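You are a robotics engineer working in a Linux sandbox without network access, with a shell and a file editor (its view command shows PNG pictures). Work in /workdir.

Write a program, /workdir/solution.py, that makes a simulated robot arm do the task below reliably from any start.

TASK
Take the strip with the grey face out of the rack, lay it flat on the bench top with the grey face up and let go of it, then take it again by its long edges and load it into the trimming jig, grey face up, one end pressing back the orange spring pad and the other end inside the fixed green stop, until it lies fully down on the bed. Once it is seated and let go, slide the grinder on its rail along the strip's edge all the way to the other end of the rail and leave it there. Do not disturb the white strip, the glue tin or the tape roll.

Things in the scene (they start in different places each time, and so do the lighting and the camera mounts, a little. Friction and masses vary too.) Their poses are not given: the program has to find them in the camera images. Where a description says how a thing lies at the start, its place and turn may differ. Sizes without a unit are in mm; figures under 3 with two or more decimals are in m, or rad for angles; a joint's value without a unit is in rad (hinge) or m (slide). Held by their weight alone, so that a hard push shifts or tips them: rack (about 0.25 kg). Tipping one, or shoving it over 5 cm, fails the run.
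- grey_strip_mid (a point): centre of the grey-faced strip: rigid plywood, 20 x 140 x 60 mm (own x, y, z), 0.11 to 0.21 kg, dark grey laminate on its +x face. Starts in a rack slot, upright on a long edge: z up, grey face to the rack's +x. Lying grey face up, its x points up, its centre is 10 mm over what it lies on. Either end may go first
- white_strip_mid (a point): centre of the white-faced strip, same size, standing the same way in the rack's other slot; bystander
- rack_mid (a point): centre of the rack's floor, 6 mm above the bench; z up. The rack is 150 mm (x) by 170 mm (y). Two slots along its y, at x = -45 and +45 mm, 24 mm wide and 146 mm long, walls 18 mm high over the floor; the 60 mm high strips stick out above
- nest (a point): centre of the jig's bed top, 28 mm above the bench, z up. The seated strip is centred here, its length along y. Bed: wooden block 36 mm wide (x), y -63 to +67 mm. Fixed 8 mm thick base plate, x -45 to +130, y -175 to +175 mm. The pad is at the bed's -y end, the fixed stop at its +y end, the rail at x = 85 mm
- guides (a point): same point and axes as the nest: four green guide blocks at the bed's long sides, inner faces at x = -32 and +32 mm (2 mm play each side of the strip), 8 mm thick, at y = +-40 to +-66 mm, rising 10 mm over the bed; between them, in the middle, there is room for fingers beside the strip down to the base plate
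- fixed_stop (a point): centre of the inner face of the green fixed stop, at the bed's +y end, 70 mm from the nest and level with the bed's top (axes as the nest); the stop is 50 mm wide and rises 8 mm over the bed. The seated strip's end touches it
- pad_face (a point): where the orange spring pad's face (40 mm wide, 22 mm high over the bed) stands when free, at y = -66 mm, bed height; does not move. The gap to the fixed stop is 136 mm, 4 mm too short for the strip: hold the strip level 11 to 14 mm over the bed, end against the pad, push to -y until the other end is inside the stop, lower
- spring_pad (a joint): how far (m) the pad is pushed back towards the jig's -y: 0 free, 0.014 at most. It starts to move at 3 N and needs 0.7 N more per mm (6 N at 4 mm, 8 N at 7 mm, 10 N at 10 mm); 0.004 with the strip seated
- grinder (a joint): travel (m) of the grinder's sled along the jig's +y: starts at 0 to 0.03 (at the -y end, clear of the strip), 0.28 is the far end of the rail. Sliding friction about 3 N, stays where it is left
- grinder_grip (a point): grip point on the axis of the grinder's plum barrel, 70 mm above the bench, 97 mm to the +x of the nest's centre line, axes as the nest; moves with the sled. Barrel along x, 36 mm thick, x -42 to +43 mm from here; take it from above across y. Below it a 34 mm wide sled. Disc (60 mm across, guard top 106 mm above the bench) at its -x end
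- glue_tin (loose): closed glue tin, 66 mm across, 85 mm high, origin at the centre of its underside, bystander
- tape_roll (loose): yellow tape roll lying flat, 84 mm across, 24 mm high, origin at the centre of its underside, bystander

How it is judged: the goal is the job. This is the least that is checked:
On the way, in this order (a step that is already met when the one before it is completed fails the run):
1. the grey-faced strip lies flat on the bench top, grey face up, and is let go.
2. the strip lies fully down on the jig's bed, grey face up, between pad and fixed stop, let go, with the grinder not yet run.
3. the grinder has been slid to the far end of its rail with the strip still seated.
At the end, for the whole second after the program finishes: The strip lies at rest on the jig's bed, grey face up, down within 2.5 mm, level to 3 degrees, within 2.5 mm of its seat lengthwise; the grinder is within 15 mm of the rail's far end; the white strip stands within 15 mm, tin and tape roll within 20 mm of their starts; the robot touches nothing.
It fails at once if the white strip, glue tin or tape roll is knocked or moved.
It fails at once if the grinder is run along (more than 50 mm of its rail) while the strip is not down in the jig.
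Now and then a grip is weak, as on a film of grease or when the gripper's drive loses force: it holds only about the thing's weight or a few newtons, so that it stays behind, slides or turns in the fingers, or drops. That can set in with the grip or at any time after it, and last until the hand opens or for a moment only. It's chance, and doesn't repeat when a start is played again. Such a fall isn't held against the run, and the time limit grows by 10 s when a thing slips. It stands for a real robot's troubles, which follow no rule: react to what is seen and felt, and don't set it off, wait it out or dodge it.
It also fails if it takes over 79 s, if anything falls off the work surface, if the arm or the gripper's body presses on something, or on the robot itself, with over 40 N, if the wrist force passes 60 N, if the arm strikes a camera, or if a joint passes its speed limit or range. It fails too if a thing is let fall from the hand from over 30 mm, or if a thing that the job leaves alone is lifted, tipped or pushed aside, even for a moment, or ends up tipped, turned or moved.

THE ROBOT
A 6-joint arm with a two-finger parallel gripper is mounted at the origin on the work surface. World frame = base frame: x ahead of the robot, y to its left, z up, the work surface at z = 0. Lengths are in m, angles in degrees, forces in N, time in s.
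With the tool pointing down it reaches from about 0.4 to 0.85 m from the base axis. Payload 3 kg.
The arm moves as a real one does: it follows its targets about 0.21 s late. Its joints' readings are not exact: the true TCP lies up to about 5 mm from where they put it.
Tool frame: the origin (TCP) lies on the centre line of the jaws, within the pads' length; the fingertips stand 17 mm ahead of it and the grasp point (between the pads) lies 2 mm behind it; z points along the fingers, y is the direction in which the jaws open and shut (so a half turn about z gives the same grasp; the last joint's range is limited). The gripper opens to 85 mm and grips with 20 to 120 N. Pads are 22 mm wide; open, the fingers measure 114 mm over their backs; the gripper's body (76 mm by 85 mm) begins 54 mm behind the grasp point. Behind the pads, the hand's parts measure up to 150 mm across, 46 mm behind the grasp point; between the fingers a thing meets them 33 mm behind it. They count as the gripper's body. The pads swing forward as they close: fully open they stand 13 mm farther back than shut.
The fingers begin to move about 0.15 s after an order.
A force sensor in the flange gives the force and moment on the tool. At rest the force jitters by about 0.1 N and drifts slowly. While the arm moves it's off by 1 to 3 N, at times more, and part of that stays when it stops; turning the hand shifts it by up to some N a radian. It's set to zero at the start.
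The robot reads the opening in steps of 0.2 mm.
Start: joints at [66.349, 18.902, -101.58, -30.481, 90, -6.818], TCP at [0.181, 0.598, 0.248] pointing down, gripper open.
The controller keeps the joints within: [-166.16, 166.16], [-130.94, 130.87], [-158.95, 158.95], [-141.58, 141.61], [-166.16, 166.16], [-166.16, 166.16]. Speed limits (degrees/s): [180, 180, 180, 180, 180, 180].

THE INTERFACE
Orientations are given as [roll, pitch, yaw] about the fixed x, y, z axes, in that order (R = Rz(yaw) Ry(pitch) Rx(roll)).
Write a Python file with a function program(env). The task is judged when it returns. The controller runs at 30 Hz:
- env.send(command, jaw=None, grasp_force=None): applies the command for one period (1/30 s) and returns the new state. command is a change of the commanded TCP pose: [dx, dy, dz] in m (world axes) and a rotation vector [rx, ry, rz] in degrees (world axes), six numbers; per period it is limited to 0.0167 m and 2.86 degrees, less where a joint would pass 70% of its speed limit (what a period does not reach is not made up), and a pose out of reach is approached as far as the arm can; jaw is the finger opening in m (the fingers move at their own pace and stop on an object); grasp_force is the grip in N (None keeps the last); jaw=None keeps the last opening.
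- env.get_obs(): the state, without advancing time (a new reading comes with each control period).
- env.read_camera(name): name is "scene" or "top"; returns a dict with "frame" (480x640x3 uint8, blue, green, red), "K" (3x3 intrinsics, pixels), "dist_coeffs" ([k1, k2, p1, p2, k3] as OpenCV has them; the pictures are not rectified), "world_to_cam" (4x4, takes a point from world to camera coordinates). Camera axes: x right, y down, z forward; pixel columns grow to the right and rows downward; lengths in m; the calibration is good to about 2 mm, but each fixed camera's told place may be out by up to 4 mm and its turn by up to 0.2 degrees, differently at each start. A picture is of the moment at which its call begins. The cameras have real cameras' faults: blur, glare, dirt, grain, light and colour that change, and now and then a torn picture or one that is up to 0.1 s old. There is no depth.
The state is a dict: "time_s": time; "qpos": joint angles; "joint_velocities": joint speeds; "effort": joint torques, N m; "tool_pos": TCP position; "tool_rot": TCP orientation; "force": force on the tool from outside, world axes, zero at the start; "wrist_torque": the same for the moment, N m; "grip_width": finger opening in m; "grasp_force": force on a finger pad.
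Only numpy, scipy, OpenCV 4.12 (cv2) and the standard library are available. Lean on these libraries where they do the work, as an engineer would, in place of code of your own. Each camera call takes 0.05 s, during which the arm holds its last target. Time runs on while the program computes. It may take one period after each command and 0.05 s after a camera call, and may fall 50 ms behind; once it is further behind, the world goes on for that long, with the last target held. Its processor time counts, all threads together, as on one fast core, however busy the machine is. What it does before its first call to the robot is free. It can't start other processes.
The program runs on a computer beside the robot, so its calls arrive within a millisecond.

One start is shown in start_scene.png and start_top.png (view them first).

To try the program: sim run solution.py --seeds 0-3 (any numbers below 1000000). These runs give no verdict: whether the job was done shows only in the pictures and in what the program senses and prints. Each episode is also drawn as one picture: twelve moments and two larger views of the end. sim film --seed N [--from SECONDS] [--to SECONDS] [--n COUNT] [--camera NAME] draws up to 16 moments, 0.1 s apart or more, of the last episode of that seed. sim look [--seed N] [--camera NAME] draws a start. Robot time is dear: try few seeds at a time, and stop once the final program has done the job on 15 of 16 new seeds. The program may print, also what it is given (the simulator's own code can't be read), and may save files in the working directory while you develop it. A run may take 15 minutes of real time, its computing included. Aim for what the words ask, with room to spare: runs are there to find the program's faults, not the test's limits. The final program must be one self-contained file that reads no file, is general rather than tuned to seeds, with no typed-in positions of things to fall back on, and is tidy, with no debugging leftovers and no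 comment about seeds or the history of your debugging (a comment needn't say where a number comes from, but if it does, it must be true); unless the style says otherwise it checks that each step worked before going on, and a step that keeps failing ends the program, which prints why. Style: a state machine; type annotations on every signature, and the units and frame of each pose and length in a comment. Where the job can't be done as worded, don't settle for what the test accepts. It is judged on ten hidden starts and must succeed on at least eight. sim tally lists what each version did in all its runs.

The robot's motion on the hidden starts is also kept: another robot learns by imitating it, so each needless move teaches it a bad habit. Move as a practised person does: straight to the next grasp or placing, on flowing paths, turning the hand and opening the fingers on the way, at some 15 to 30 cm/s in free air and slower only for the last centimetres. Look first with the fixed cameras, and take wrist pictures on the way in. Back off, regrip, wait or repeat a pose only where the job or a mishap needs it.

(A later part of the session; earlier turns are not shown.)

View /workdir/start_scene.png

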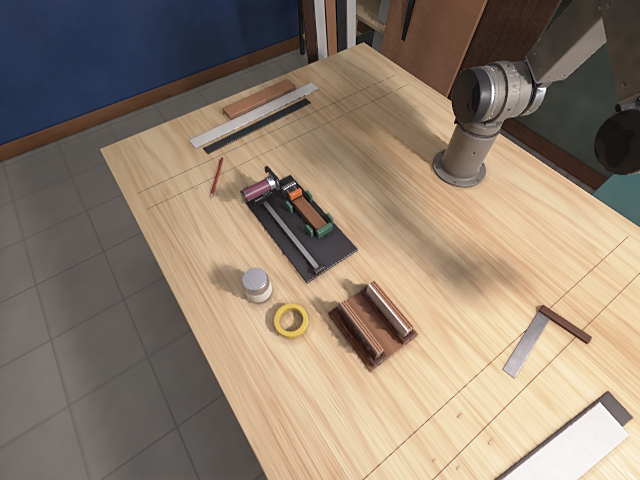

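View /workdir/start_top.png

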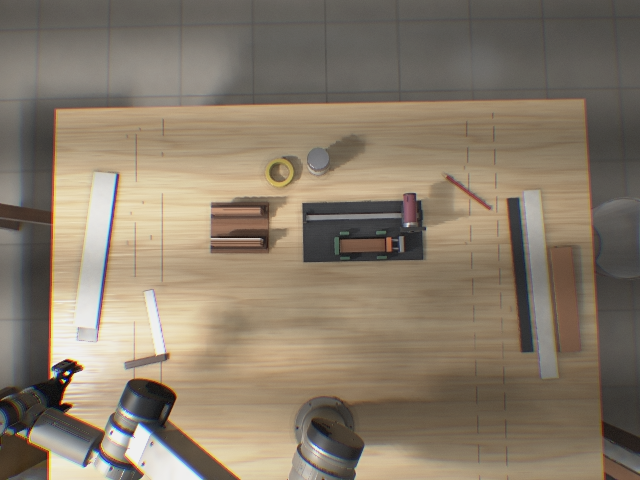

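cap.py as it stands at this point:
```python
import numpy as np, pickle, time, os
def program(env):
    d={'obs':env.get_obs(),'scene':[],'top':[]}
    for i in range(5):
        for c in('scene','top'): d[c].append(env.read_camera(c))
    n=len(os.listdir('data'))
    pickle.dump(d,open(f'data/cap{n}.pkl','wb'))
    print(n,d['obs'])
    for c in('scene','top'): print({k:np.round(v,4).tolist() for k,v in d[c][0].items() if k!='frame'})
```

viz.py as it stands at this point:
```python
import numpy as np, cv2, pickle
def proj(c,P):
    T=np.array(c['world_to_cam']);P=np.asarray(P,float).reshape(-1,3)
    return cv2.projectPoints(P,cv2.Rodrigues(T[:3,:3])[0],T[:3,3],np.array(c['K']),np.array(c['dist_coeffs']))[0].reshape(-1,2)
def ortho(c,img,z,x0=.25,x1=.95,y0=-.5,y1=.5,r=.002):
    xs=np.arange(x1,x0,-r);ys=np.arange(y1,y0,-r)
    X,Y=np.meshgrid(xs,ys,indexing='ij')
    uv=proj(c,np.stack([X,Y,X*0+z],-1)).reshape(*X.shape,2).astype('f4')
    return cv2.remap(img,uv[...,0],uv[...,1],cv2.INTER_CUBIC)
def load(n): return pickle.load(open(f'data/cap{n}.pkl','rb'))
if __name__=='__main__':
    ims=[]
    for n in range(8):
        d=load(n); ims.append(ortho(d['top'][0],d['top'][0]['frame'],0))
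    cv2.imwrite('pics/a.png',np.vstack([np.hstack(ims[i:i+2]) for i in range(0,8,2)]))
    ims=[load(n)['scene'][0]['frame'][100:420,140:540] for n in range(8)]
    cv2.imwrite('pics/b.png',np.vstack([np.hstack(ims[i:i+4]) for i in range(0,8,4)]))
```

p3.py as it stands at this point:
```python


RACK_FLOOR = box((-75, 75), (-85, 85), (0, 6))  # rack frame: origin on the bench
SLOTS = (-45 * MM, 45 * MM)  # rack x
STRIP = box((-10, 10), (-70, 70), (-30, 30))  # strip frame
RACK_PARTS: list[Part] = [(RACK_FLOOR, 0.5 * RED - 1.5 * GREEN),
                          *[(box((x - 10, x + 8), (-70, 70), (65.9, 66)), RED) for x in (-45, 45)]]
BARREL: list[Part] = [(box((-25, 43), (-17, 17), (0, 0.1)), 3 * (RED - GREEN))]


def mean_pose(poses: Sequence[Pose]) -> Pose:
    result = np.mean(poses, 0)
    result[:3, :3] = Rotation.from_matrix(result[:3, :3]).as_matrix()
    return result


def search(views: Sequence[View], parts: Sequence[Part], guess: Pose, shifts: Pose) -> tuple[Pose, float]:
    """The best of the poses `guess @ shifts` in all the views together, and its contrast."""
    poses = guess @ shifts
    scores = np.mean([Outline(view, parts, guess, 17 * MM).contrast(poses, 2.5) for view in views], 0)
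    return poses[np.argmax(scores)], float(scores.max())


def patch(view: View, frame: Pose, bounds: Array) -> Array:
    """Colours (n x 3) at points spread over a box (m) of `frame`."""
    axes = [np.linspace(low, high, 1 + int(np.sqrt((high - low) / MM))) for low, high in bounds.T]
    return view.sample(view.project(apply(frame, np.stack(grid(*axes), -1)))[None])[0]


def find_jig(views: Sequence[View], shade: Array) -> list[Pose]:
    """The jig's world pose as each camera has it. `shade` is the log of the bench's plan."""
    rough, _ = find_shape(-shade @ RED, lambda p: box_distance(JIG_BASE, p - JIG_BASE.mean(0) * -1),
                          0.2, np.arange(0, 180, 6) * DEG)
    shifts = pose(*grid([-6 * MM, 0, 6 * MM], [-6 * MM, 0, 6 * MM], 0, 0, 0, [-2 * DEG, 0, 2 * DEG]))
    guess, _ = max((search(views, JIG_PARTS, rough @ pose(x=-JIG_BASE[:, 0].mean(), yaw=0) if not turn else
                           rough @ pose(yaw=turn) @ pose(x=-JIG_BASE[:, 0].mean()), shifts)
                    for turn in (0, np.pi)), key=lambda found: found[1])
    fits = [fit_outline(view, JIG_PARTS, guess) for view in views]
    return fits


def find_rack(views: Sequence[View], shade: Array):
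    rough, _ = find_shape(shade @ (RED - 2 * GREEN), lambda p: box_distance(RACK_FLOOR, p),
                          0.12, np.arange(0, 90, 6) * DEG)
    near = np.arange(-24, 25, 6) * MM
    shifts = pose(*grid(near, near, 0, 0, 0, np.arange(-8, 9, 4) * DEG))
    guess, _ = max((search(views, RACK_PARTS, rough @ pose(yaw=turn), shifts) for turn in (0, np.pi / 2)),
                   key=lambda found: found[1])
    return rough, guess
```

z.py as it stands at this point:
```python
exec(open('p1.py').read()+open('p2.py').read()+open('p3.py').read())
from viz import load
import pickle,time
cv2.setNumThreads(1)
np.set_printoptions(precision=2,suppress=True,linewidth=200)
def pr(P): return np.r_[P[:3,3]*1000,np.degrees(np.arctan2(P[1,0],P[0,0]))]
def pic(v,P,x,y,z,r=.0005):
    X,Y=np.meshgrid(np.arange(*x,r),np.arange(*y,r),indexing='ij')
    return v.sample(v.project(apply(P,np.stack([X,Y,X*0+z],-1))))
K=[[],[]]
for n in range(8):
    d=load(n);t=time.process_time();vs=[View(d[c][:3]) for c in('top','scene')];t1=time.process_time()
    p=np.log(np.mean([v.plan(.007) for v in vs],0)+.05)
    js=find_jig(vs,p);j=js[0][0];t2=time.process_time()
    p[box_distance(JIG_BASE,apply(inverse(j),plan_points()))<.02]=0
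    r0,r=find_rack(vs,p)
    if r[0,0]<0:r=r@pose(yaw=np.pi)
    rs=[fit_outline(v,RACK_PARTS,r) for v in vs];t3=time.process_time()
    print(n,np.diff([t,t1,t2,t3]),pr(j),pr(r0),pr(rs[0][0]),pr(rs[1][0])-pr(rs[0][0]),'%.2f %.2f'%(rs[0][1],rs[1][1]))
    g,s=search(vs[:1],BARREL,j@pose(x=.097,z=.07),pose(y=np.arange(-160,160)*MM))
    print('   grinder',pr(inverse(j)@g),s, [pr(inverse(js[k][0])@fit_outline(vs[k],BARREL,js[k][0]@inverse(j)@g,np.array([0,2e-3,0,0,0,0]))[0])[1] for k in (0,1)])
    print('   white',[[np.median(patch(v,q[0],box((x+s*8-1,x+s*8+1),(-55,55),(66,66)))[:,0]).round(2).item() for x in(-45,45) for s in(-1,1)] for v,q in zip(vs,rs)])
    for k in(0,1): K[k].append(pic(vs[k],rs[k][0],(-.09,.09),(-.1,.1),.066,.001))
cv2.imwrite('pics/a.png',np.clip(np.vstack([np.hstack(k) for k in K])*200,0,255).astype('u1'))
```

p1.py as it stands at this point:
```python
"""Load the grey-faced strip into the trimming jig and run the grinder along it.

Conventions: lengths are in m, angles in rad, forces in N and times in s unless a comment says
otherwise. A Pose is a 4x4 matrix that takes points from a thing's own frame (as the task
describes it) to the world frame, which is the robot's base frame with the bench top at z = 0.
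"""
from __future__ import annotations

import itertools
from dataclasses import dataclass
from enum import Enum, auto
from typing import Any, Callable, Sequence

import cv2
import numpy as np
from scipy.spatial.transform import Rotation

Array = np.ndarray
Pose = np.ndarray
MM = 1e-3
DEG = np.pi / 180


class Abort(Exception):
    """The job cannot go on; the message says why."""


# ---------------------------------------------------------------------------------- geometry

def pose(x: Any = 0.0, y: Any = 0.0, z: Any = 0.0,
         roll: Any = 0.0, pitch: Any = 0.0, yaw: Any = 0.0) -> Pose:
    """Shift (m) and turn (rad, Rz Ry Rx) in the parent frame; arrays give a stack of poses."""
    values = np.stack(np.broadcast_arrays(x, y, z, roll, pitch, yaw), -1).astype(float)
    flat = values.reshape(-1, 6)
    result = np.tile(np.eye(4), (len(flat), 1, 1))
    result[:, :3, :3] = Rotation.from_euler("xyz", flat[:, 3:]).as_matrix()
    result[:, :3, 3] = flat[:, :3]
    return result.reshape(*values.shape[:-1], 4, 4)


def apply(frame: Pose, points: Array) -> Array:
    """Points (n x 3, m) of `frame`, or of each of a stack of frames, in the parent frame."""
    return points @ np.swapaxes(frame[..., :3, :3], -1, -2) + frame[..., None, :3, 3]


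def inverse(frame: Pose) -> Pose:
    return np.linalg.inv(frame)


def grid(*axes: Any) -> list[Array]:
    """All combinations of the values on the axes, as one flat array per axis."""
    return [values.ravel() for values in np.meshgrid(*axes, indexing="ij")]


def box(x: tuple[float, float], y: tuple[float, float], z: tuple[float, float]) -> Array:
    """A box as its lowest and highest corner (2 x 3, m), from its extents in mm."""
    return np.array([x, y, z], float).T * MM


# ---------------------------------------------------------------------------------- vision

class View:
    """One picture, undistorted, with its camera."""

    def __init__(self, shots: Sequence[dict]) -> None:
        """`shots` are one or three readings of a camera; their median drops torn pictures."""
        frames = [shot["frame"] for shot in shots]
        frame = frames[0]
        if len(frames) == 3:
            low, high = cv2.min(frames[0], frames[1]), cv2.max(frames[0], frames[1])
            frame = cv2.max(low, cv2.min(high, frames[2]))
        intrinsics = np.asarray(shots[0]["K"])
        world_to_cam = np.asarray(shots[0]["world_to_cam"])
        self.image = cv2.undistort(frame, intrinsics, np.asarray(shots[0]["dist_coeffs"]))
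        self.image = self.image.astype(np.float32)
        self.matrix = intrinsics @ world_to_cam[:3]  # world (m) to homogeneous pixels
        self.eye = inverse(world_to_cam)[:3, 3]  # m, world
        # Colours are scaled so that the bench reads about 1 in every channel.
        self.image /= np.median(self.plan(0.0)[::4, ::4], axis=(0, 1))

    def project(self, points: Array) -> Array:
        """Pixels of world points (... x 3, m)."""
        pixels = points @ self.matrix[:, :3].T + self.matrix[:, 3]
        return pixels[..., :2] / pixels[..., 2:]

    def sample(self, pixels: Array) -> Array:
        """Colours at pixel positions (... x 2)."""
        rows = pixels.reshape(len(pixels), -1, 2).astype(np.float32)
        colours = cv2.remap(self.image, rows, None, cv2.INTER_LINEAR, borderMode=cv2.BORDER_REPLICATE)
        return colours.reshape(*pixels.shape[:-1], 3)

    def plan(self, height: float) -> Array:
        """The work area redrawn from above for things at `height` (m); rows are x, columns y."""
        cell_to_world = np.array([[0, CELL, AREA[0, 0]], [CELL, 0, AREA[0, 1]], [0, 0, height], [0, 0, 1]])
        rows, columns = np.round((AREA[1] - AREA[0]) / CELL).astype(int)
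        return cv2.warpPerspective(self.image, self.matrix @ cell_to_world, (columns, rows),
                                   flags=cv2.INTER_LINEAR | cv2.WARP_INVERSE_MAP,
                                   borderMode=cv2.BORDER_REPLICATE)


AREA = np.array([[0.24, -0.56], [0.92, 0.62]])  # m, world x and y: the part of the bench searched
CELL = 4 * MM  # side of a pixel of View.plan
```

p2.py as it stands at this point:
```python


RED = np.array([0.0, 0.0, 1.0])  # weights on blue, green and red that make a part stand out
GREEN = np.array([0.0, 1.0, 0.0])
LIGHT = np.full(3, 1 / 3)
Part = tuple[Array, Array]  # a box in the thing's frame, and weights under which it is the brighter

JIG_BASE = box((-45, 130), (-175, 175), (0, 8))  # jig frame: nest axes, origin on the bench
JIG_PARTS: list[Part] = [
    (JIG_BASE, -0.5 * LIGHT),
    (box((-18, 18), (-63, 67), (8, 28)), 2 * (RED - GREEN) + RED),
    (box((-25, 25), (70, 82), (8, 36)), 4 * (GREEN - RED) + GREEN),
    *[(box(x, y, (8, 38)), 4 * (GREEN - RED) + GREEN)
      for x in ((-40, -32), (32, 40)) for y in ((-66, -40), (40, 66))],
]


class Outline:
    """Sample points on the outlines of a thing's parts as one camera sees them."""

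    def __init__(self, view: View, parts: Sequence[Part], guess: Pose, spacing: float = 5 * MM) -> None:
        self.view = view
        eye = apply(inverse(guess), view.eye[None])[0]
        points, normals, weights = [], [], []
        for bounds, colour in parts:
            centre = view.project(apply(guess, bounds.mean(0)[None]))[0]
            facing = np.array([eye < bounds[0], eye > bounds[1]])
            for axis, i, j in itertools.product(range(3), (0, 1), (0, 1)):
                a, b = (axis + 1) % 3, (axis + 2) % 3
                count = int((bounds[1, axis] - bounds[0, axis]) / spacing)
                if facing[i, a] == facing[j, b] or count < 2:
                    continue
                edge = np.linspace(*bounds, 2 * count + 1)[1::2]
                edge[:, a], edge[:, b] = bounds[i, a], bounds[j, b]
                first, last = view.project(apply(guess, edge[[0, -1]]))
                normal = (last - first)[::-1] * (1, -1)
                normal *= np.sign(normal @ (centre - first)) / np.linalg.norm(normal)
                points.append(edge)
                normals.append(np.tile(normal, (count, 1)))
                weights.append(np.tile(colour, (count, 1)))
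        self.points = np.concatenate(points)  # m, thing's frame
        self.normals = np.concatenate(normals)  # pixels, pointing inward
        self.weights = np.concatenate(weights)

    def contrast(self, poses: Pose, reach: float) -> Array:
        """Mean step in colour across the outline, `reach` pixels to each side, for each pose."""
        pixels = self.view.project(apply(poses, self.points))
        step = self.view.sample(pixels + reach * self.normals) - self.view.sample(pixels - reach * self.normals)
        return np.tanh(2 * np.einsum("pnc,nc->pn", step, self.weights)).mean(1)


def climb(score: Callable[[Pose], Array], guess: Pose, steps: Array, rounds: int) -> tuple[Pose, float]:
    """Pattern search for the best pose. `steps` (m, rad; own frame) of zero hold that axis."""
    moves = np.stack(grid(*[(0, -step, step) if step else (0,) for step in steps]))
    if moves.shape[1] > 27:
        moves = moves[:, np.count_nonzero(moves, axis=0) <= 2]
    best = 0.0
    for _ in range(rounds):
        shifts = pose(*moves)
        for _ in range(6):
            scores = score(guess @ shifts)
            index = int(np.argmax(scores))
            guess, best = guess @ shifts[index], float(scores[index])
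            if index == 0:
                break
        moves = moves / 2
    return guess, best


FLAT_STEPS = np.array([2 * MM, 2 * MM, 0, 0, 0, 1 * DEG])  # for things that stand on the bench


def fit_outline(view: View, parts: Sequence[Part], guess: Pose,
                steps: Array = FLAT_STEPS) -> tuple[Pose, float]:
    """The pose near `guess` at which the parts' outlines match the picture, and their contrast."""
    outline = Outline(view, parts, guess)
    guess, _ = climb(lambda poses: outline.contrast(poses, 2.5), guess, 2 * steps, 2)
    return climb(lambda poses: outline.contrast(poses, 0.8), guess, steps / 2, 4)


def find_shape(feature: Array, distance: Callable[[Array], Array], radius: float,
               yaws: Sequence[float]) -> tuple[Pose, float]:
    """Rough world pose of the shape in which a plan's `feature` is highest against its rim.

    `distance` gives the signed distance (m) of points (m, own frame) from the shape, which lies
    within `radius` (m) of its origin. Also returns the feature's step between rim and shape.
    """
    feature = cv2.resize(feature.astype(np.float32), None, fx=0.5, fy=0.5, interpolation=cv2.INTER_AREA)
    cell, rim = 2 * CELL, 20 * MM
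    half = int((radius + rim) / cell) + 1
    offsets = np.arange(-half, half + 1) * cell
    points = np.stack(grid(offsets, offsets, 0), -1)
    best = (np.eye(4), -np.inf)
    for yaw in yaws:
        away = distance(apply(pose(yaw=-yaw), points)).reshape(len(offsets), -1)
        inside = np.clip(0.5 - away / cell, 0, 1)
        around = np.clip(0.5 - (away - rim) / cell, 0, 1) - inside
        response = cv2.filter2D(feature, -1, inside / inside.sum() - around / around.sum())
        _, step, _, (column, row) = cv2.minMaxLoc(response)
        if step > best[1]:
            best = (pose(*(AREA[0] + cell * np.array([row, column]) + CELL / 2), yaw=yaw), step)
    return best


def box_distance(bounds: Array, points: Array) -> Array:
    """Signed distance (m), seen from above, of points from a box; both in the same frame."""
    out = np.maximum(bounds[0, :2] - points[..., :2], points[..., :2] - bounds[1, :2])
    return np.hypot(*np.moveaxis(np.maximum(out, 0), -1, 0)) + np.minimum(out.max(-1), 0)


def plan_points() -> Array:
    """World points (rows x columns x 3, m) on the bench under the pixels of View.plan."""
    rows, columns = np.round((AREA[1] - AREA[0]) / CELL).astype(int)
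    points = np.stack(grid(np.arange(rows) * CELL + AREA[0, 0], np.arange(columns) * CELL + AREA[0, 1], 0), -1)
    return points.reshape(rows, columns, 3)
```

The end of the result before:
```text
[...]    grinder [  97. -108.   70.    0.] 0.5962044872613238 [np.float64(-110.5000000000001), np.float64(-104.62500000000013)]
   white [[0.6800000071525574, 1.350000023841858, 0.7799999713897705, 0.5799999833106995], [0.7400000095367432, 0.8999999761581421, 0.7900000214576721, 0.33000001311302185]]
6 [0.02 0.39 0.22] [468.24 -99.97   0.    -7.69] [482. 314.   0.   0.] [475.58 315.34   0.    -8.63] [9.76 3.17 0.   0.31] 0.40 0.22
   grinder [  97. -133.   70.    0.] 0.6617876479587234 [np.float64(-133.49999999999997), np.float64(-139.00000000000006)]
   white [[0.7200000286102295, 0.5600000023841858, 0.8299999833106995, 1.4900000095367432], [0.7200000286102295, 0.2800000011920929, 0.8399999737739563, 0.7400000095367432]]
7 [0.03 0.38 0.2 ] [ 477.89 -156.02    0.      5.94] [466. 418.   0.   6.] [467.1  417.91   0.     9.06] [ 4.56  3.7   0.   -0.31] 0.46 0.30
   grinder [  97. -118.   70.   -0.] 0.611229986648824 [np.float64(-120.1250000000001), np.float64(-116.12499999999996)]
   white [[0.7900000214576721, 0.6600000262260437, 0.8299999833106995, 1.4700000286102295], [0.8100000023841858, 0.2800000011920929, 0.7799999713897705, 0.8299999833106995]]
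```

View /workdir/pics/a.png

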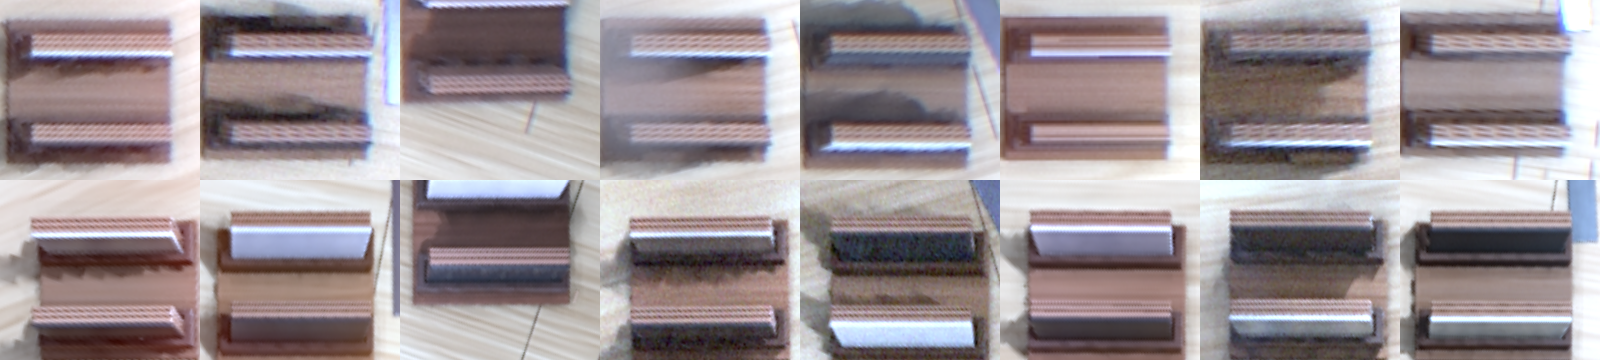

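```bash
cd /workdir; cat > cap.py <<'E'
import numpy as np, pickle, os
def program(env):
    d={'scene':[],'top':[]}
    for i in range(3):
        for c in('scene','top'): d[c].append(env.read_camera(c))
    pickle.dump(d,open(f'data/new{int(d["top"][0]["frame"].sum())}.pkl','wb'))
E
sim run cap.py --seeds 8-31 | tail -1; n=8; for f in data/new*; do mv $f data/cap$n.pkl; n=$((n+1)); done
python3 - <<'E'
s=open('p3.py').read()
s=s[:s.index('def find_jig')]
s+='''def shifts_within(reach: float, step: float, turn: float, turn_step: float) -> Pose:
    """A grid of shifts (m) and turns (rad) in the horizontal plane."""
    offsets = np.arange(-reach, reach + step / 2, step)
    return pose(*grid(offsets, offsets, 0, 0, 0, np.arange(-turn, turn + turn_step / 2, turn_step)))


def locate(views: Sequence[View], parts: Sequence[Part], guesses: Sequence[Pose], reach: float,
           name: str) -> list[Pose]:
    """World pose of a thing as each camera has it, within `reach` (m) of one of the guesses."""
    shifts = shifts_within(reach, 6 * MM, 8 * DEG, 4 * DEG)
    guess, _ = max((search(views[:1], parts, guess, shifts) for guess in guesses), key=lambda found: found[1])
    first, contrast = fit_outline(views[0], parts, guess)
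    guess, _ = search(views[1:], parts, first, shifts_within(12 * MM, 4 * MM, 0, DEG))
    second, other_contrast = fit_outline(views[1], parts, guess)
    print(name, round(contrast,2), round(other_contrast,2),end=' ')
    return [first, second]


def find_jig(views: Sequence[View], shade: Array) -> list[Pose]:
    """The jig's world pose as each camera has it. `shade` is the log of the bench's plan."""
    middle = JIG_BASE.mean(0)
    rough, _ = find_shape(np.clip(-shade @ RED, 0, 0.8), lambda p: box_distance(JIG_BASE, p + middle),
                          0.2, np.arange(0, 180, 10) * DEG)
    return locate(views, JIG_PARTS, [rough @ pose(yaw=turn) @ pose(x=-middle[0]) for turn in (0, np.pi)],
                  12 * MM, "jig")


def find_rack(views: Sequence[View], shade: Array) -> list[Pose]:
    """The rack's world pose, up to a half turn, as each camera has it."""
    rough, _ = find_shape(np.clip(shade @ (RED - 2 * GREEN), 0, 0.6), lambda p: box_distance(RACK_FLOOR, p),
                          0.12, np.arange(0, 180, 10) * DEG)
    global RO;RO=rough
    return locate(views, RACK_PARTS, [rough, rough @ pose(yaw=np.pi / 2)], 24 * MM, "rack")
'''
open('p3.py','w').write(s)
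E
cat > z.py <<'E'
exec(open('p1.py').read()+open('p2.py').read()+open('p3.py').read())
from viz import load
import pickle,time
cv2.setNumThreads(1)
np.set_printoptions(precision=1,suppress=True,linewidth=200)
def pr(P): return np.r_[P[:2,3]*1000,np.degrees(np.arctan2(P[1,0],P[0,0]))]
def pic(v,P,x,y,z,r=.0005):
    X,Y=np.meshgrid(np.arange(*x,r),np.arange(*y,r),indexing='ij')
    return v.sample(v.project(apply(P,np.stack([X,Y,X*0+z],-1))))
K=[[],[]]
def main():
  for n in range(32):
    d=load(n);t=time.process_time();vs=[View(d[c][:3]) for c in('top','scene')];t1=time.process_time()
    p=np.log(vs[0].plan(.015)+.05)
    js=find_jig(vs,p);j=js[0];t2=time.process_time()
    p[box_distance(JIG_BASE,apply(inverse(j),plan_points()))<.02]=0
    rs=find_rack(vs,p);t3=time.process_time()
    if rs[0][0,0]<0:rs=[r@pose(yaw=np.pi) for r in rs]
    print(n,round(t3-t,2),pr(j),pr(js[1])-pr(j),pr(rs[0]),(pr(RO)-pr(rs[0]))[:2],pr(rs[1])-pr(rs[0]))
    for k in(0,1): K[k].append(pic(vs[k],rs[k],(-.09,.09),(-.1,.1),.066,.001))
import cProfile;cProfile.run('main()','prof')
import pstats;pstats.Stats('prof').sort_stats('tottime').print_stats(8)
cv2.imwrite('pics/a.png',np.clip(np.vstack([np.hstack(k[i:i+8]) for i in range(0,32,8) for k in K])*200,0,255).astype('u1'))
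E
OMP_NUM_THREADS=1 python3 z.py
```

View /workdir/pics/a.png

```text
24 run
jig 0.56 0.51 rack 0.47 0.32 0 0.5 [508.8 -95.   -3.7] [0.3 4.3 0.1] [514.  259.3 -22.1] [ 0.  -9.3] [-0.4  2.4 -0.1]
jig 0.55 0.4 rack 0.48 0.3 1 0.37 [ 483.1 -192.4    7.9] [-5.5  5.7  0. ] [409.9 387.6  10.8] [ 0.1 -9.6] [-0.8  3.1  0.1]
jig 0.5 0.51 rack 0.39 0.29 2 0.37 [ 520.9 -145.3   -6.2] [ 4.4 -4.4 -0.1] [517.9 401.7  19.1] [-3.9 -7.7] [ 4.4 -6.6 -0.4]
jig 0.52 0.42 rack 0.36 0.27 3 0.36 [ 433.2 -123.7    6.1] [-9.2 -2.1 -0.1] [537.1 341.3 -14.6] [ 0.9 -3.3] [-9.5 -2.7 -0.5]
jig 0.55 0.61 rack 0.33 0.34 4 0.38 [ 488.4 -200.7   -2.1] [ 2.4 -1.3  0.3] [391.9 371.2 -16.8] [-13.9 -25.2] [ 2.3 -2.5  0.1]
jig 0.52 0.52 rack 0.47 0.32 5 0.38 [ 469.9 -249.7    7.7] [2.2 1.3 0.3] [449.  309.5   0.5] [  1.  -11.5] [3.6 2.4 0.8]
jig 0.49 0.41 rack 0.37 0.16 6 0.37 [468.2 -99.9  -7.7] [ 4.3  2.9 -0. ] [473.7 315.4  -8.5] [ 0.3 -9.4] [10.   3.2  0.6]
jig 0.55 0.44 rack 0.46 0.31 7 0.39 [ 477.9 -156.2    5.9] [-2.1  3.1 -0.2] [467. 418.   9.] [-1. -8.] [ 4.6  3.7 -0.3]
jig 0.55 0.55 rack 0.29 0.37 8 0.37 [ 537.2 -111.7   -4.6] [ 2.5  1.9 -0.1] [610.  363.3  30.2] [-16.  -17.3] [ 1.8 -1.6  0.2]
jig 0.53 0.54 rack 0.4 0.29 9 0.36 [460.  -91.2   4.1] [ 1.2  2.4 -0.3] [496.7 290.5   5. ] [-30.7  -8.5] [ 6.6  1.1 -0.1]
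jig 0.55 0.53 rack 0.47 0.31 10 0.37 [ 481.3 -108.8   -3.3] [-6.3  2.   0.2] [419.6 264.9  13.7] [-1.6 -6.9] [-8.3  1.1  0.2]
jig 0.43 0.54 rack 0.31 0.37 11 0.37 [ 377.3 -270.2    3. ] [ 3.5  0.9 -0.1] [371.9 295.7 -16. ] [ -1.9 -13.7] [ 6.7 -1.   0.4]
jig 0.58 0.49 rack 0.47 0.37 12 0.36 [ 502.6 -104.3   -4.4] [3.2 2.4 0.2] [412.6 239.7  -5.6] [ 5.4 -5.7] [4.  0.2 0.5]
jig 0.56 0.54 rack 0.45 0.29 13 0.37 [ 492.4 -260.9   -7.7] [ 2.9 -2.7 -0.3] [465.  404.9  12.9] [  1.  -10.9] [15.1 -2.3  0.1]
jig 0.55 0.51 rack 0.4 0.26 14 0.4 [ 549.8 -187.5   -0.9] [-4.9 -1.3 -0.3] [496.  236.7 -34.2] [  2.  -10.7] [-2.7 -0.3 -0.1]
jig 0.58 0.52 rack 0.43 0.32 15 0.44 [435.7 -75.1  -5.4] [ 2.7  3.6 -0.3] [406.8 288.9 -24.6] [ 3.2 -6.9] [ 4.4  0.8 -0.1]
jig 0.54 0.55 rack 0.43 0.2 16 0.41 [ 517.8 -166.6    1.8] [ 1.4 -1.3 -0.3] [442.7 204.4   1.3] [-0.7 -2.4] [ 2.3 -1.1 -0.5]
jig 0.48 0.55 rack 0.36 0.29 17 0.42 [ 421.2 -292.8    0.4] [-4.3 -0.1 -0.2] [525.4 378.    0.4] [ -3.4 -32. ] [-3.5 -1.5 -0.1]
jig 0.45 0.5 rack 0.44 0.35 18 0.4 [ 397.6 -306.9    0.4] [-2.2  6.5 -0. ] [535.6 395.5  -4.2] [ 2.4 -9.5] [-3.2  4.5  0.1]
jig 0.56 0.55 rack 0.46 0.34 19 0.37 [ 552.3 -176.1    0.5] [7.2 6.6 0.2] [427.7 282.5   2. ] [-1.7 -8.5] [6.  4.6 0.4]
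jig 0.54 0.45 rack 0.42 0.25 20 0.42 [ 453.3 -171.6   -4.9] [-4.6 -4.4  0.1] [577.9 240.5  -8.4] [ 0.1 -6.5] [-2.9 -5.7  0. ]
jig 0.5 0.35 rack 0.46 0.31 21 0.55 [ 436.  -204.2    5.9] [ 3.5  0.2 -0.1] [406.  276.3  -1.1] [ 4.  -2.3] [ 9.2 -0.7  0.2]
jig 0.49 0.5 rack 0.44 0.27 22 0.42 [ 413.6 -324.2   -3.8] [-6.8 -2.3  0.1] [566.  369.4  12.2] [-4.  -7.4] [-4.6 -1.1  0.1]
jig 0.53 0.5 rack 0.47 0.35 23 0.37 [ 422.7 -325.1    4.4] [-1.   9.4 -0.3] [388.3 276.1  -5.4] [ -2.3 -10.1] [1.5 5.1 0.5]
jig 0.52 0.55 rack 0.44 0.3 24 0.46 [ 451.2 -261.9    2.1] [ 2.5  2.8 -0.2] [425.9 223.6  -7.6] [ 0.1 -5.6] [ 8.1  2.6 -0.1]
jig 0.51 0.56 rack 0.41 0.33 25 0.62 [ 384.1 -298.1   -1.8] [ 1.1  2.4 -0.3] [571.2 265.5 -10.4] [-9.2 -7.5] [ 1.5 -1.5 -0.5]
jig 0.42 0.37 rack 0.39 0.2 26 0.53 [ 509.4 -248.3   -1.5] [-3.1  6.1 -0.1] [497.5 311.4   0.3] [ 0.5 -5.4] [2.3 3.3 0.1]
jig 0.54 0.51 rack 0.44 0.36 27 0.4 [ 566.5 -167.    -6.3] [1.4 4.6 0.2] [559.4 207.  -28.6] [ 2.6 -5. ] [ 1.8  4.  -0.2]
jig 0.47 0.45 rack 0.46 0.41 28 0.45 [ 471.1 -194.9    5.4] [-0.1  2.4 -0.2] [389.4 270.1  -7.9] [ 4.6 -4.1] [4.6 0.6 0.1]
jig 0.53 0.52 rack 0.45 0.26 29 0.38 [ 411.1 -291.6   -0.7] [ 1.9 -0.3 -0.1] [409.5 400.1  10.1] [ 0.5 -6.1] [ 0.3 -2.3 -0.2]
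jig 0.57 0.51 rack 0.42 0.27 30 0.37 [ 514.5 -113.6    2.7] [ 4.   9.7 -0.1] [512.1 195.7  -2.9] [ 1.9 -9.7] [3.7 8.6 0. ]
jig 0.57 0.48 rack 0.47 0.35 31 0.37 [ 524.  -181.7    1.2] [ 8.2 -2.7 -0.1] [593.2 256.3  12.9] [ 0.8 -6.3] [ 7.1 -4.3 -0.3]
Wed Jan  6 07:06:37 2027    prof

         697648 function calls (697184 primitive calls) in 13.447 seconds

   Ordered by: internal time
   List reduced from 250 to 8 due to restriction <8>

   ncalls  tottime  percall  cumtime  percall filename:lineno(function)
     1152    8.040    0.007    8.040    0.007 {filter2D}
     9536    0.655    0.000    0.693    0.000 <string>:41(apply)
     8032    0.643    0.000    0.643    0.000 <string>:81(project)
     3720    0.447    0.000    0.447    0.000 {remap}
     2362    0.291    0.000    0.545    0.000 <string>:30(pose)
    12320    0.288    0.000    0.288    0.000 {method 'reduce' of 'numpy.ufunc' objects}
     1828    0.248    0.000    1.911    0.001 <string>:147(contrast)
     1184    0.248    0.000    0.526    0.000 <string>:207(box_distance)
```

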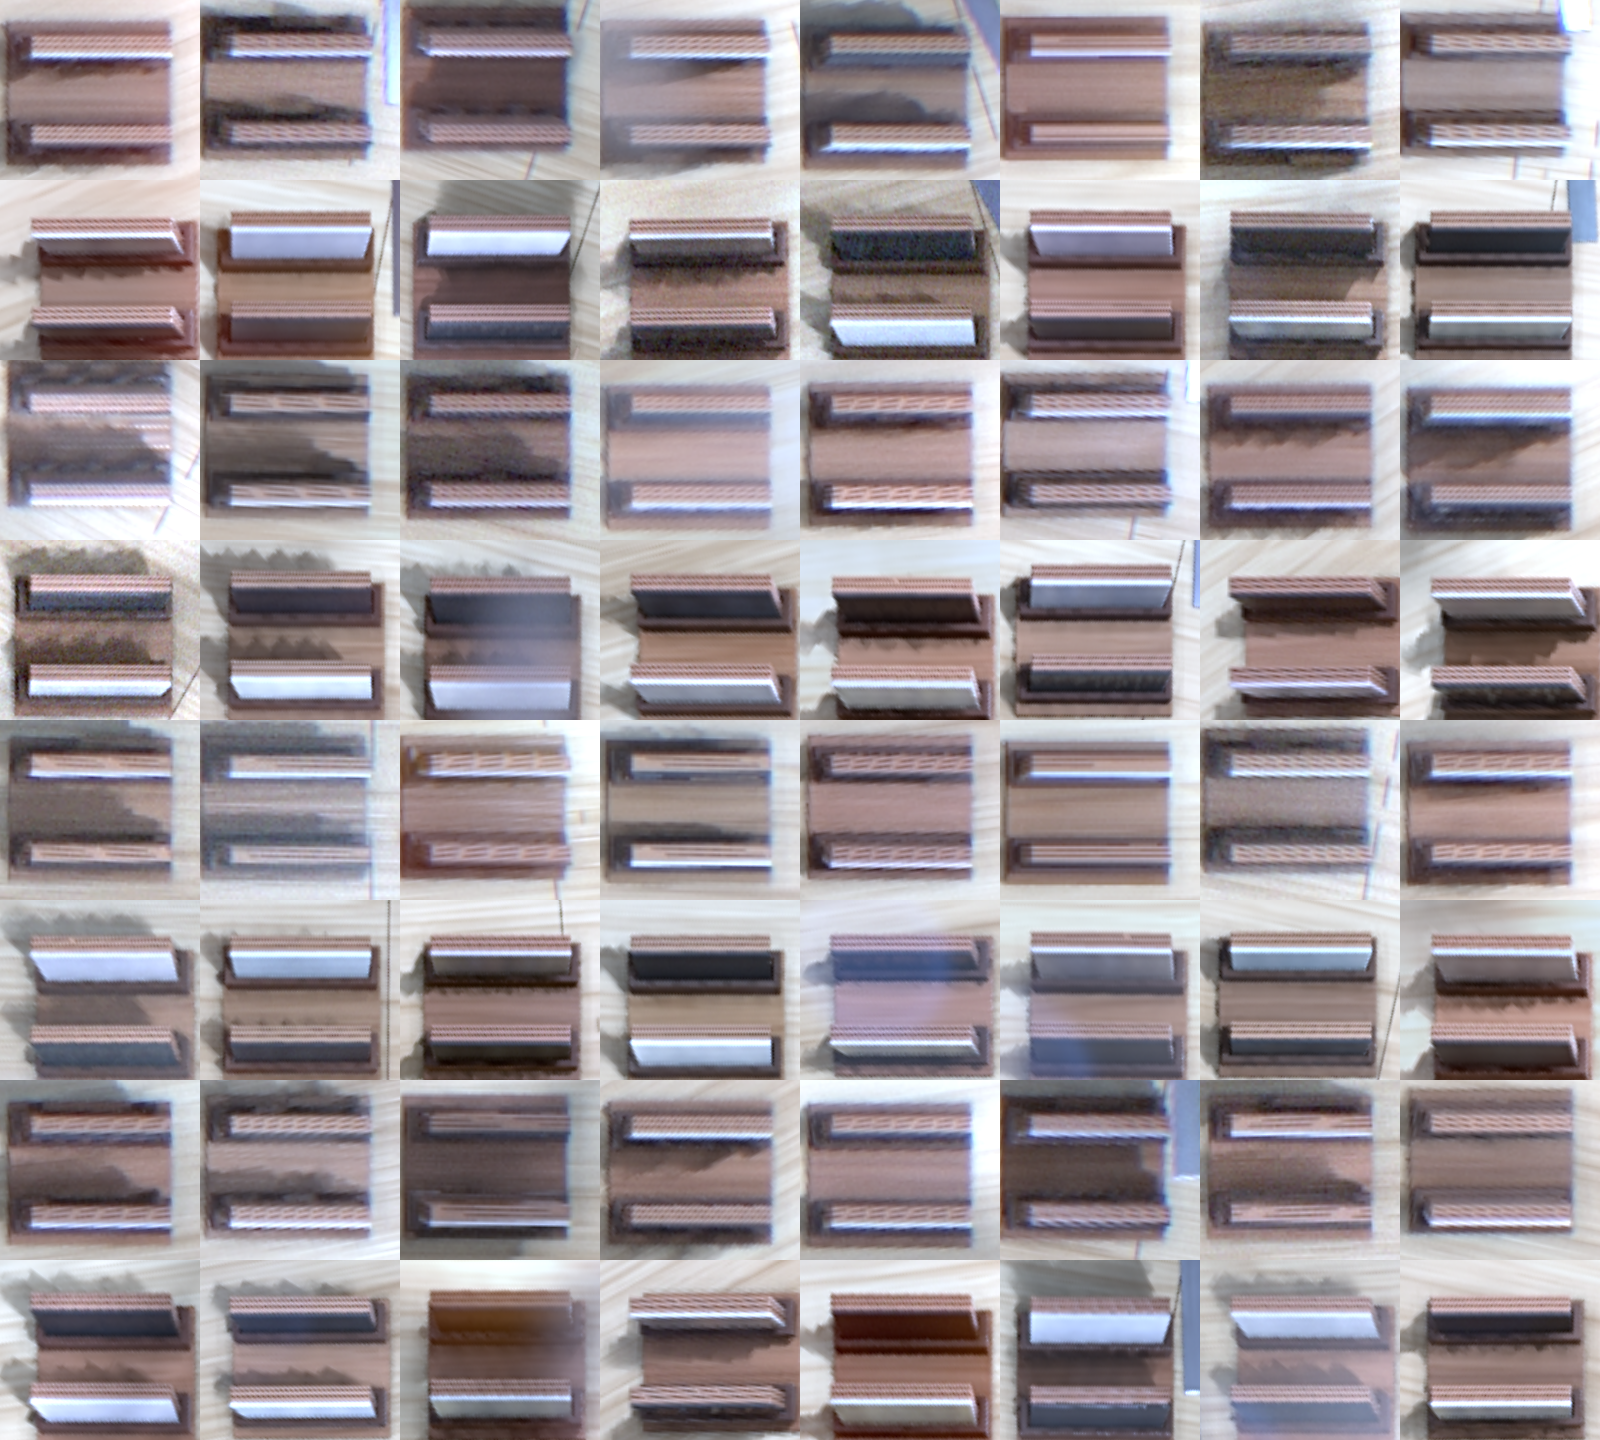

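```bash
cd /workdir; python3 - <<'E'
s=open('p1.py').read()
s=s.replace("from scipy.spatial","from scipy.signal import fftconvolve\nfrom scipy.spatial")
open('p1.py','w').write(s)
s=open('p2.py').read()
s=s.replace("response = cv2.filter2D(feature, -1, inside / inside.sum() - around / around.sum())","""kernel = (inside / inside.sum() - around / around.sum()).astype(np.float32)
        response = fftconvolve(feature, kernel[::-1, ::-1], mode="same")""")
open('p2.py','w').write(s)
s=open('p3.py').read()
s=s.replace("    global RO;RO=rough\n","").replace("24 * MM, \"rack\"","42 * MM, \"rack\"").replace("    print(name, round(contrast,2), round(other_contrast,2),end=' ')\n","""    if contrast + other_contrast < 0.35:
        raise Abort(f"the {name} cannot be made out in the pictures")
""")
s+='''

def find_grey_slot(views: Sequence[View], racks: Sequence[Pose]) -> tuple[list[Pose], float]:
    """The rack's poses with +x on the laminate side, and the grey strip's slot (m, rack x).

    The white laminate shows as a bright line along its strip's top edge, even in shadow.
    """
    def line(slot: float, side: int) -> float:
        return sum(max(np.median(patch(view, rack @ pose(x=slot + side * x * MM),
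                                       box((0, 0), (-60, 60), (66, 66))) @ BLUE) for x in (7, 9))
                   for view, rack in zip(views, racks))

    lines = {(slot, side): line(slot, side) for slot in SLOTS for side in (-1, 1)}
    lead = {(slot, side): 2 * value - lines[-slot, side] - lines[slot, -side]
            for (slot, side), value in lines.items()}
    white, side = max(lead, key=lead.get)
    print('lead',np.round(sorted(lead.values()),2),white,side)
    return [rack @ pose(yaw=0 if side > 0 else np.pi) for rack in racks], -white * side


def find_disc(view: View, height: float, radius: float, colour: Array, free: Array) -> Pose:
    """World pose of the round thing (m) that stands out most under the `colour` weights."""
    feature = np.log(view.plan(height) + 0.05) @ colour
    found, _ = find_shape(np.where(free, feature, 0), lambda p: np.hypot(p[:, 0], p[:, 1]) - radius, radius, [0])
    return found


@dataclass
class Obstacle:
    frame: Pose  # world
    bounds: Array  # m, in `frame`
    bystander: bool = False

    def distance(self, points: Array) -> Array:
        """Horizontal distance (m) to world points (... x 3, m)."""
        return box_distance(self.bounds, (points - self.frame[:3, 3]) @ self.frame[:3, :3])


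class Bench:
    """Where everything stands at the start. Poses are in the world frame, origins on the bench."""

    def __init__(self, top: View, scene: View) -> None:
        views = (top, scene)
        shade = np.log(top.plan(15 * MM) + 0.05)
        self.jigs = find_jig(views, shade)  # as the top and the scene camera have it
        self.jig = mean_pose(self.jigs)
        free = Obstacle(self.jig, JIG_BASE).distance(plan_points()) > 20 * MM
        racks, self.slot = find_grey_slot(views, find_rack(views, shade * free[..., None]))
        parts = [RACK_PARTS[0], RACK_PARTS[1 + SLOTS.index(self.slot)]]
        self.racks = [fit_outline(view, parts, rack)[0] for view, rack in zip(views, racks)]
        self.rack = mean_pose(self.racks)
        self.grinder = find_grinder([top], self.jigs[:1])
        free &= Obstacle(self.rack, RACK_FLOOR).distance(plan_points()) > 25 * MM
        tin = find_disc(top, 85 * MM, 30 * MM, BLUE - RED, free)
        tape = find_disc(top, 24 * MM, 42 * MM, GREEN - BLUE, free)
        self.obstacles = [
            Obstacle(self.rack @ pose(x=-self.slot), box((-10, 10), (-70, 70), (0, 66)), True),
            Obstacle(tin, box((-33, 33), (-33, 33), (0, 85)), True),
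            Obstacle(tape, box((-42, 42), (-42, 42), (0, 24)), True),
            Obstacle(self.rack, box((-75, 75), (-85, 85), (0, 24))),
            Obstacle(self.jig, box((-45, 130), (-175, 175), (0, 36))),
            Obstacle(self.jig, box((-25, 25), (-120, -66), (0, 50))),
            Obstacle(self.jig @ pose(y=self.grinder), box((30, 140), (-38, 38), (0, 106))),
        ]


def find_grinder(views: Sequence[View], jigs: Sequence[Pose]) -> float:
    """Place (m, jig y) of the grinder's barrel."""
    places = np.arange(-170, 171) * MM
    scores = sum(Outline(view, BARREL, jig @ GRINDER_GRIP).contrast(jig @ GRINDER_GRIP @ pose(y=places), 1.5)
                 for view, jig in zip(views, jigs))
    return float(places[np.argmax(scores)])
'''
s=s.replace("BARREL: list","GRINDER_GRIP = pose(x=97 * MM, z=70 * MM)  # jig frame, at jig y = 0\nBARREL: list")
open('p3.py','w').write(s)
s=open('p2.py').read()
s=s.replace("LIGHT =","BLUE = np.array([1.0, 0.0, 0.0])\nLIGHT =")
open('p2.py','w').write(s)
E
cat > p4.py <<'E'


# ---------------------------------------------------------------------------------- arm

PERIOD = 1 / 30
FAST, SLOW, CREEP = 0.28, 0.08, 0.015  # m/s: in free air, close to things, feeling for contact
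TURN_RATE = 70 * DEG  # rad/s
JOINT_RATE = 105 * DEG  # rad/s, below the rate at which the controller cuts a command short
JOINT_RANGE = np.array([160, 125, 154, 135, 160, 160]) * DEG  # a little inside the controller's
OPEN = 85 * MM
DOWN = pose(roll=np.pi, yaw=np.pi / 2)  # tool pointing along a frame's -z, jaws along its x


def joints(tcp: Pose) -> Array:
    """Joint angles (rad) for world TCP poses, elbow up; NaN where the pose is out of reach."""
    shoulder, upper, fore, offset, wrist, hand = 0.2755, 0.3619, 0.3148, 0.0742, 0.232, 0.2099  # m
    centre = tcp[..., :3, 3] - hand * tcp[..., :3, 2]
    with np.errstate(invalid="ignore"):
        q1 = (np.arctan2(centre[..., 1], centre[..., 0])
              - np.arcsin(offset / np.hypot(centre[..., 0], centre[..., 1])))
        local = pose(yaw=-np.nan_to_num(q1)) @ tcp  # in the plane of the arm
        x, z = local[..., :3, 0], local[..., :3, 2]
        lean = np.arctan2(z[..., 0], z[..., 2]) % (2 * np.pi) - np.pi / 2
        link = np.stack([np.sin(lean), 0 * lean, np.cos(lean)], -1)
        reach = local[..., :3, 3] - hand * z - wrist * link - (0, offset, shoulder)
        bend = np.arccos(((reach ** 2).sum(-1) - upper ** 2 - fore ** 2) / (2 * upper * fore))
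        q2 = (np.arctan2(reach[..., 0], reach[..., 2])
              - np.arctan2(fore * np.sin(bend), upper + fore * np.cos(bend)))
        q6 = np.arctan2((np.cross(link, x) * z).sum(-1), (link * x).sum(-1))
        return np.stack([q1, q2, -bend, lean - q2 - bend, np.arccos(-z[..., 1]), q6], -1)


def raised(frame: Pose, height: float) -> Pose:
    """`frame` moved up by `height` (m)."""
    return pose(z=height) @ frame


def tip_reach(opening: float) -> float:
    """How far (m) the fingertips stand ahead of the TCP at an opening (m)."""
    return 17 * MM - 13 * MM * (opening / OPEN) ** 2.6


@dataclass
class Via:
    """A point on a path, with the speed and finger opening on the way to it."""
    tcp: Pose  # world
    speed: float = FAST  # m/s
    jaw: float | None = None  # m; None keeps the opening


def blend(start: Pose, end: Pose, shares: Array) -> Pose:
    """Poses on the straight way from `start` to `end`."""
    turn = Rotation.from_matrix(end[:3, :3] @ start[:3, :3].T).as_rotvec()
    poses = pose(*(start[:3, 3] + shares[:, None] * (end[:3, 3] - start[:3, 3])).T)
    poses[:, :3, :3] = Rotation.from_rotvec(shares[:, None] * turn).as_matrix() @ start[:3, :3]
    return poses


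def timed_path(start: Pose, vias: Sequence[Via], smoothing: int) -> tuple[Pose, list[float | None]]:
    """One TCP pose and jaw order per period, corners and speed steps rounded over `smoothing` periods."""
    poses, jaws = [start[None]], [None]
    for via in vias:
        angles = joints(blend(start, via.tcp, np.linspace(0, 1, 9)))
        if not (np.abs(angles) < JOINT_RANGE).all():
            raise Abort(f"the arm cannot reach {np.round(via.tcp[:3, 3], 3)}")
        duration = max(np.linalg.norm(via.tcp[:3, 3] - start[:3, 3]) / via.speed,
                       Rotation.from_matrix(via.tcp[:3, :3] @ start[:3, :3].T).magnitude() / TURN_RATE,
                       8 * np.abs(np.diff(angles, axis=0)).max() / JOINT_RATE)
        count = max(1, int(np.ceil(duration / PERIOD)))
        poses.append(blend(start, via.tcp, np.arange(1, count + 1) / count))
        jaws += [via.jaw] * count
        start = via.tcp
    window = np.hanning(smoothing + 2)[1:-1]
    padded = np.pad(np.concatenate(poses), ((smoothing - 2, smoothing - 1), (0, 0), (0, 0)), mode="edge")
    path = np.lib.stride_tricks.sliding_window_view(padded, smoothing, axis=0) @ (window / window.sum())
    path[:, :3, :3] = Rotation.from_matrix(path[:, :3, :3]).as_matrix()
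    jaws = [None] * (smoothing // 2) + jaws[1:]
    return path, jaws + [None] * (len(path) - len(jaws))


class Arm:
    """The robot, commanded in absolute world poses."""

    def __init__(self, env: Any) -> None:
        self.env = env
        self.wrenches: list[Array] = []  # force (N) and moment (N m), world axes, one per period
        self.read(env.get_obs())
        self.target = self.tcp.copy()  # the commanded TCP pose, world

    def read(self, state: dict) -> None:
        self.tcp = pose(*state["tool_pos"], *np.radians(state["tool_rot"]))  # measured, world
        self.opening = float(state["grip_width"])  # m
        self.squeeze = float(state["grasp_force"])  # N
        self.wrenches.append(np.r_[state["force"], state["wrist_torque"]])

    def wrench(self, periods: int = 3) -> Array:
        """Mean force (N) and moment (N m) on the tool over the last periods, world axes."""
        return np.mean(self.wrenches[-periods:], 0)

    def step(self, target: Pose, jaw: float | None = None, grip: float | None = None) -> None:
        turn = Rotation.from_matrix(target[:3, :3] @ self.target[:3, :3].T).as_rotvec(degrees=True)
        self.read(self.env.send(np.r_[target[:3, 3] - self.target[:3, 3], turn], jaw=jaw, grasp_force=grip))
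        self.target = target

    def hold(self, seconds: float, jaw: float | None = None, grip: float | None = None) -> None:
        for _ in range(round(seconds / PERIOD)):
            self.step(self.target, jaw, grip)

    def move(self, *vias: Via, until: Callable[[], bool] | None = None, smoothing: int = 11) -> bool:
        """Follow a flowing path; stop early and return True as soon as `until` holds."""
        for target, jaw in zip(*timed_path(self.target, vias, smoothing)):
            self.step(target, jaw)
            if until is not None and until():
                return True
        return False

    def settle(self, tolerance: float = 1.5 * MM) -> None:
        """Let the arm catch up with its target to within `tolerance` (m)."""
        for _ in range(20):
            if np.linalg.norm(self.tcp[:3, 3] - self.target[:3, 3]) < tolerance:
                return
            self.step(self.target)

    def handiest(self, tcp: Pose) -> Pose:
        """`tcp` or its half turn about the tool's z, whichever the last joint reaches sooner."""
        options = tcp @ pose(yaw=np.array([0, np.pi]))
        last = joints(options)[:, 5]
        cost = np.abs(last - joints(self.target)[5]) + 10 * (np.abs(last) > JOINT_RANGE[5] - 10 * DEG)
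        return options[np.argmin(cost)]

    def look(self, camera: str, count: int = 1) -> View:
        return View([self.env.read_camera(camera) for _ in range(count)])


# ---------------------------------------------------------------------------------- planning

LEAN = 30 * DEG  # the strip is set down leaning this far, well past the 18 degrees at which it tips
PINCH_DEPTH = 22 * MM  # of the fingertips below the standing strip's top edge
PINCH = pose(z=30 * MM - PINCH_DEPTH + tip_reach(20 * MM)) @ DOWN  # TCP in the strip frame
# A lay frame has its origin on the bench under the edge the strip is tipped over, towards its -x.
LEANING = pose(pitch=-LEAN) @ pose(x=10 * MM, z=30 * MM)  # strip in the lay frame
LYING = pose(x=-30 * MM, z=10 * MM)  # flat frame in the lay frame
# The flat frame is the strip's own, turned so that z is the grey face's normal and x its width.
FLAT_TO_STRIP = pose(pitch=-np.pi / 2)
SPAN = pose(z=-4 * MM + tip_reach(60 * MM)) @ DOWN  # TCP in the flat frame: tips 6 mm off the bench
SEAT = pose(z=38 * MM)  # flat frame of the seated strip, in the jig frame


def footprint(x: tuple[float, float], y: tuple[float, float]) -> Array:
    """Points (m) about 25 mm apart that cover a rectangle given in mm."""
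    axes = [np.linspace(low, high, 2 + int((high - low) / 25)) for low, high in (x, y)]
    return np.stack(grid(*axes, 0), -1) * MM


def level(frame: Pose) -> Pose:
    """The level frame on the bench under `frame`, with the same heading of y."""
    return pose(frame[0, 3], frame[1, 3], yaw=np.arctan2(-frame[0, 1], frame[1, 1]))


def passed_over(obstacles: Sequence[Obstacle], start: Pose, end: Pose, margin: float) -> list[Obstacle]:
    """The obstacles within `margin` (m) of a strip carried straight from `start` to `end` (world)."""
    points = apply(blend(level(start), level(end), np.linspace(0, 1, 12)), footprint((-20, 20), (-70, 70)))
    return [obstacle for obstacle in obstacles if obstacle.distance(points).min() < margin]


def clear_height(obstacles: Sequence[Obstacle], start: Pose, end: Pose) -> float:
    """Height (m) of the strip's underside for that carry."""
    return 18 * MM + max([o.bounds[1, 2] for o in passed_over(obstacles, start, end, 22 * MM)], default=0.0)


def choose_lay(bench: Bench, strip: Pose, hold: Pose, eye: Array) -> Pose:
    """World lay frame on free bench, for a strip now at `strip` with the TCP at `hold` in its frame.

    It is within easy reach, seen from the side by the camera at `eye` (m, world), and makes the
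    way from here to the jig short without passing over a bystander.
    """
    x, y = grid(np.arange(0.30, 0.80, 0.02), np.arange(-0.36, 0.47, 0.02))
    spots = pose(x, y)
    room = np.min([o.distance(spots[:, :3, 3]) for o in bench.obstacles], 0)
    spots = spots[(room > 55 * MM) & (np.hypot(x - eye[0], y - eye[1]) > 0.25)]
    flats = (spots[:, None] @ pose(z=10 * MM, yaw=np.arange(0, 360, 10) * DEG)).reshape(-1, 4, 4)
    lays = flats @ inverse(LYING)
    leaning, upright = joints(lays @ LEANING @ hold), joints(flats @ pose(pitch=0) @ pose(z=0.007) @ level_hold(hold))
    comfort = np.array([150, 110, 149, 122, 140, 150]) * DEG
    easy = (np.abs(leaning) < comfort).all(1) & (np.abs(upright) < comfort).all(1) & (upright[:, 2] < -60 * DEG)
    lays, leaning = lays[easy], leaning[easy]
    ...
E
echo
```

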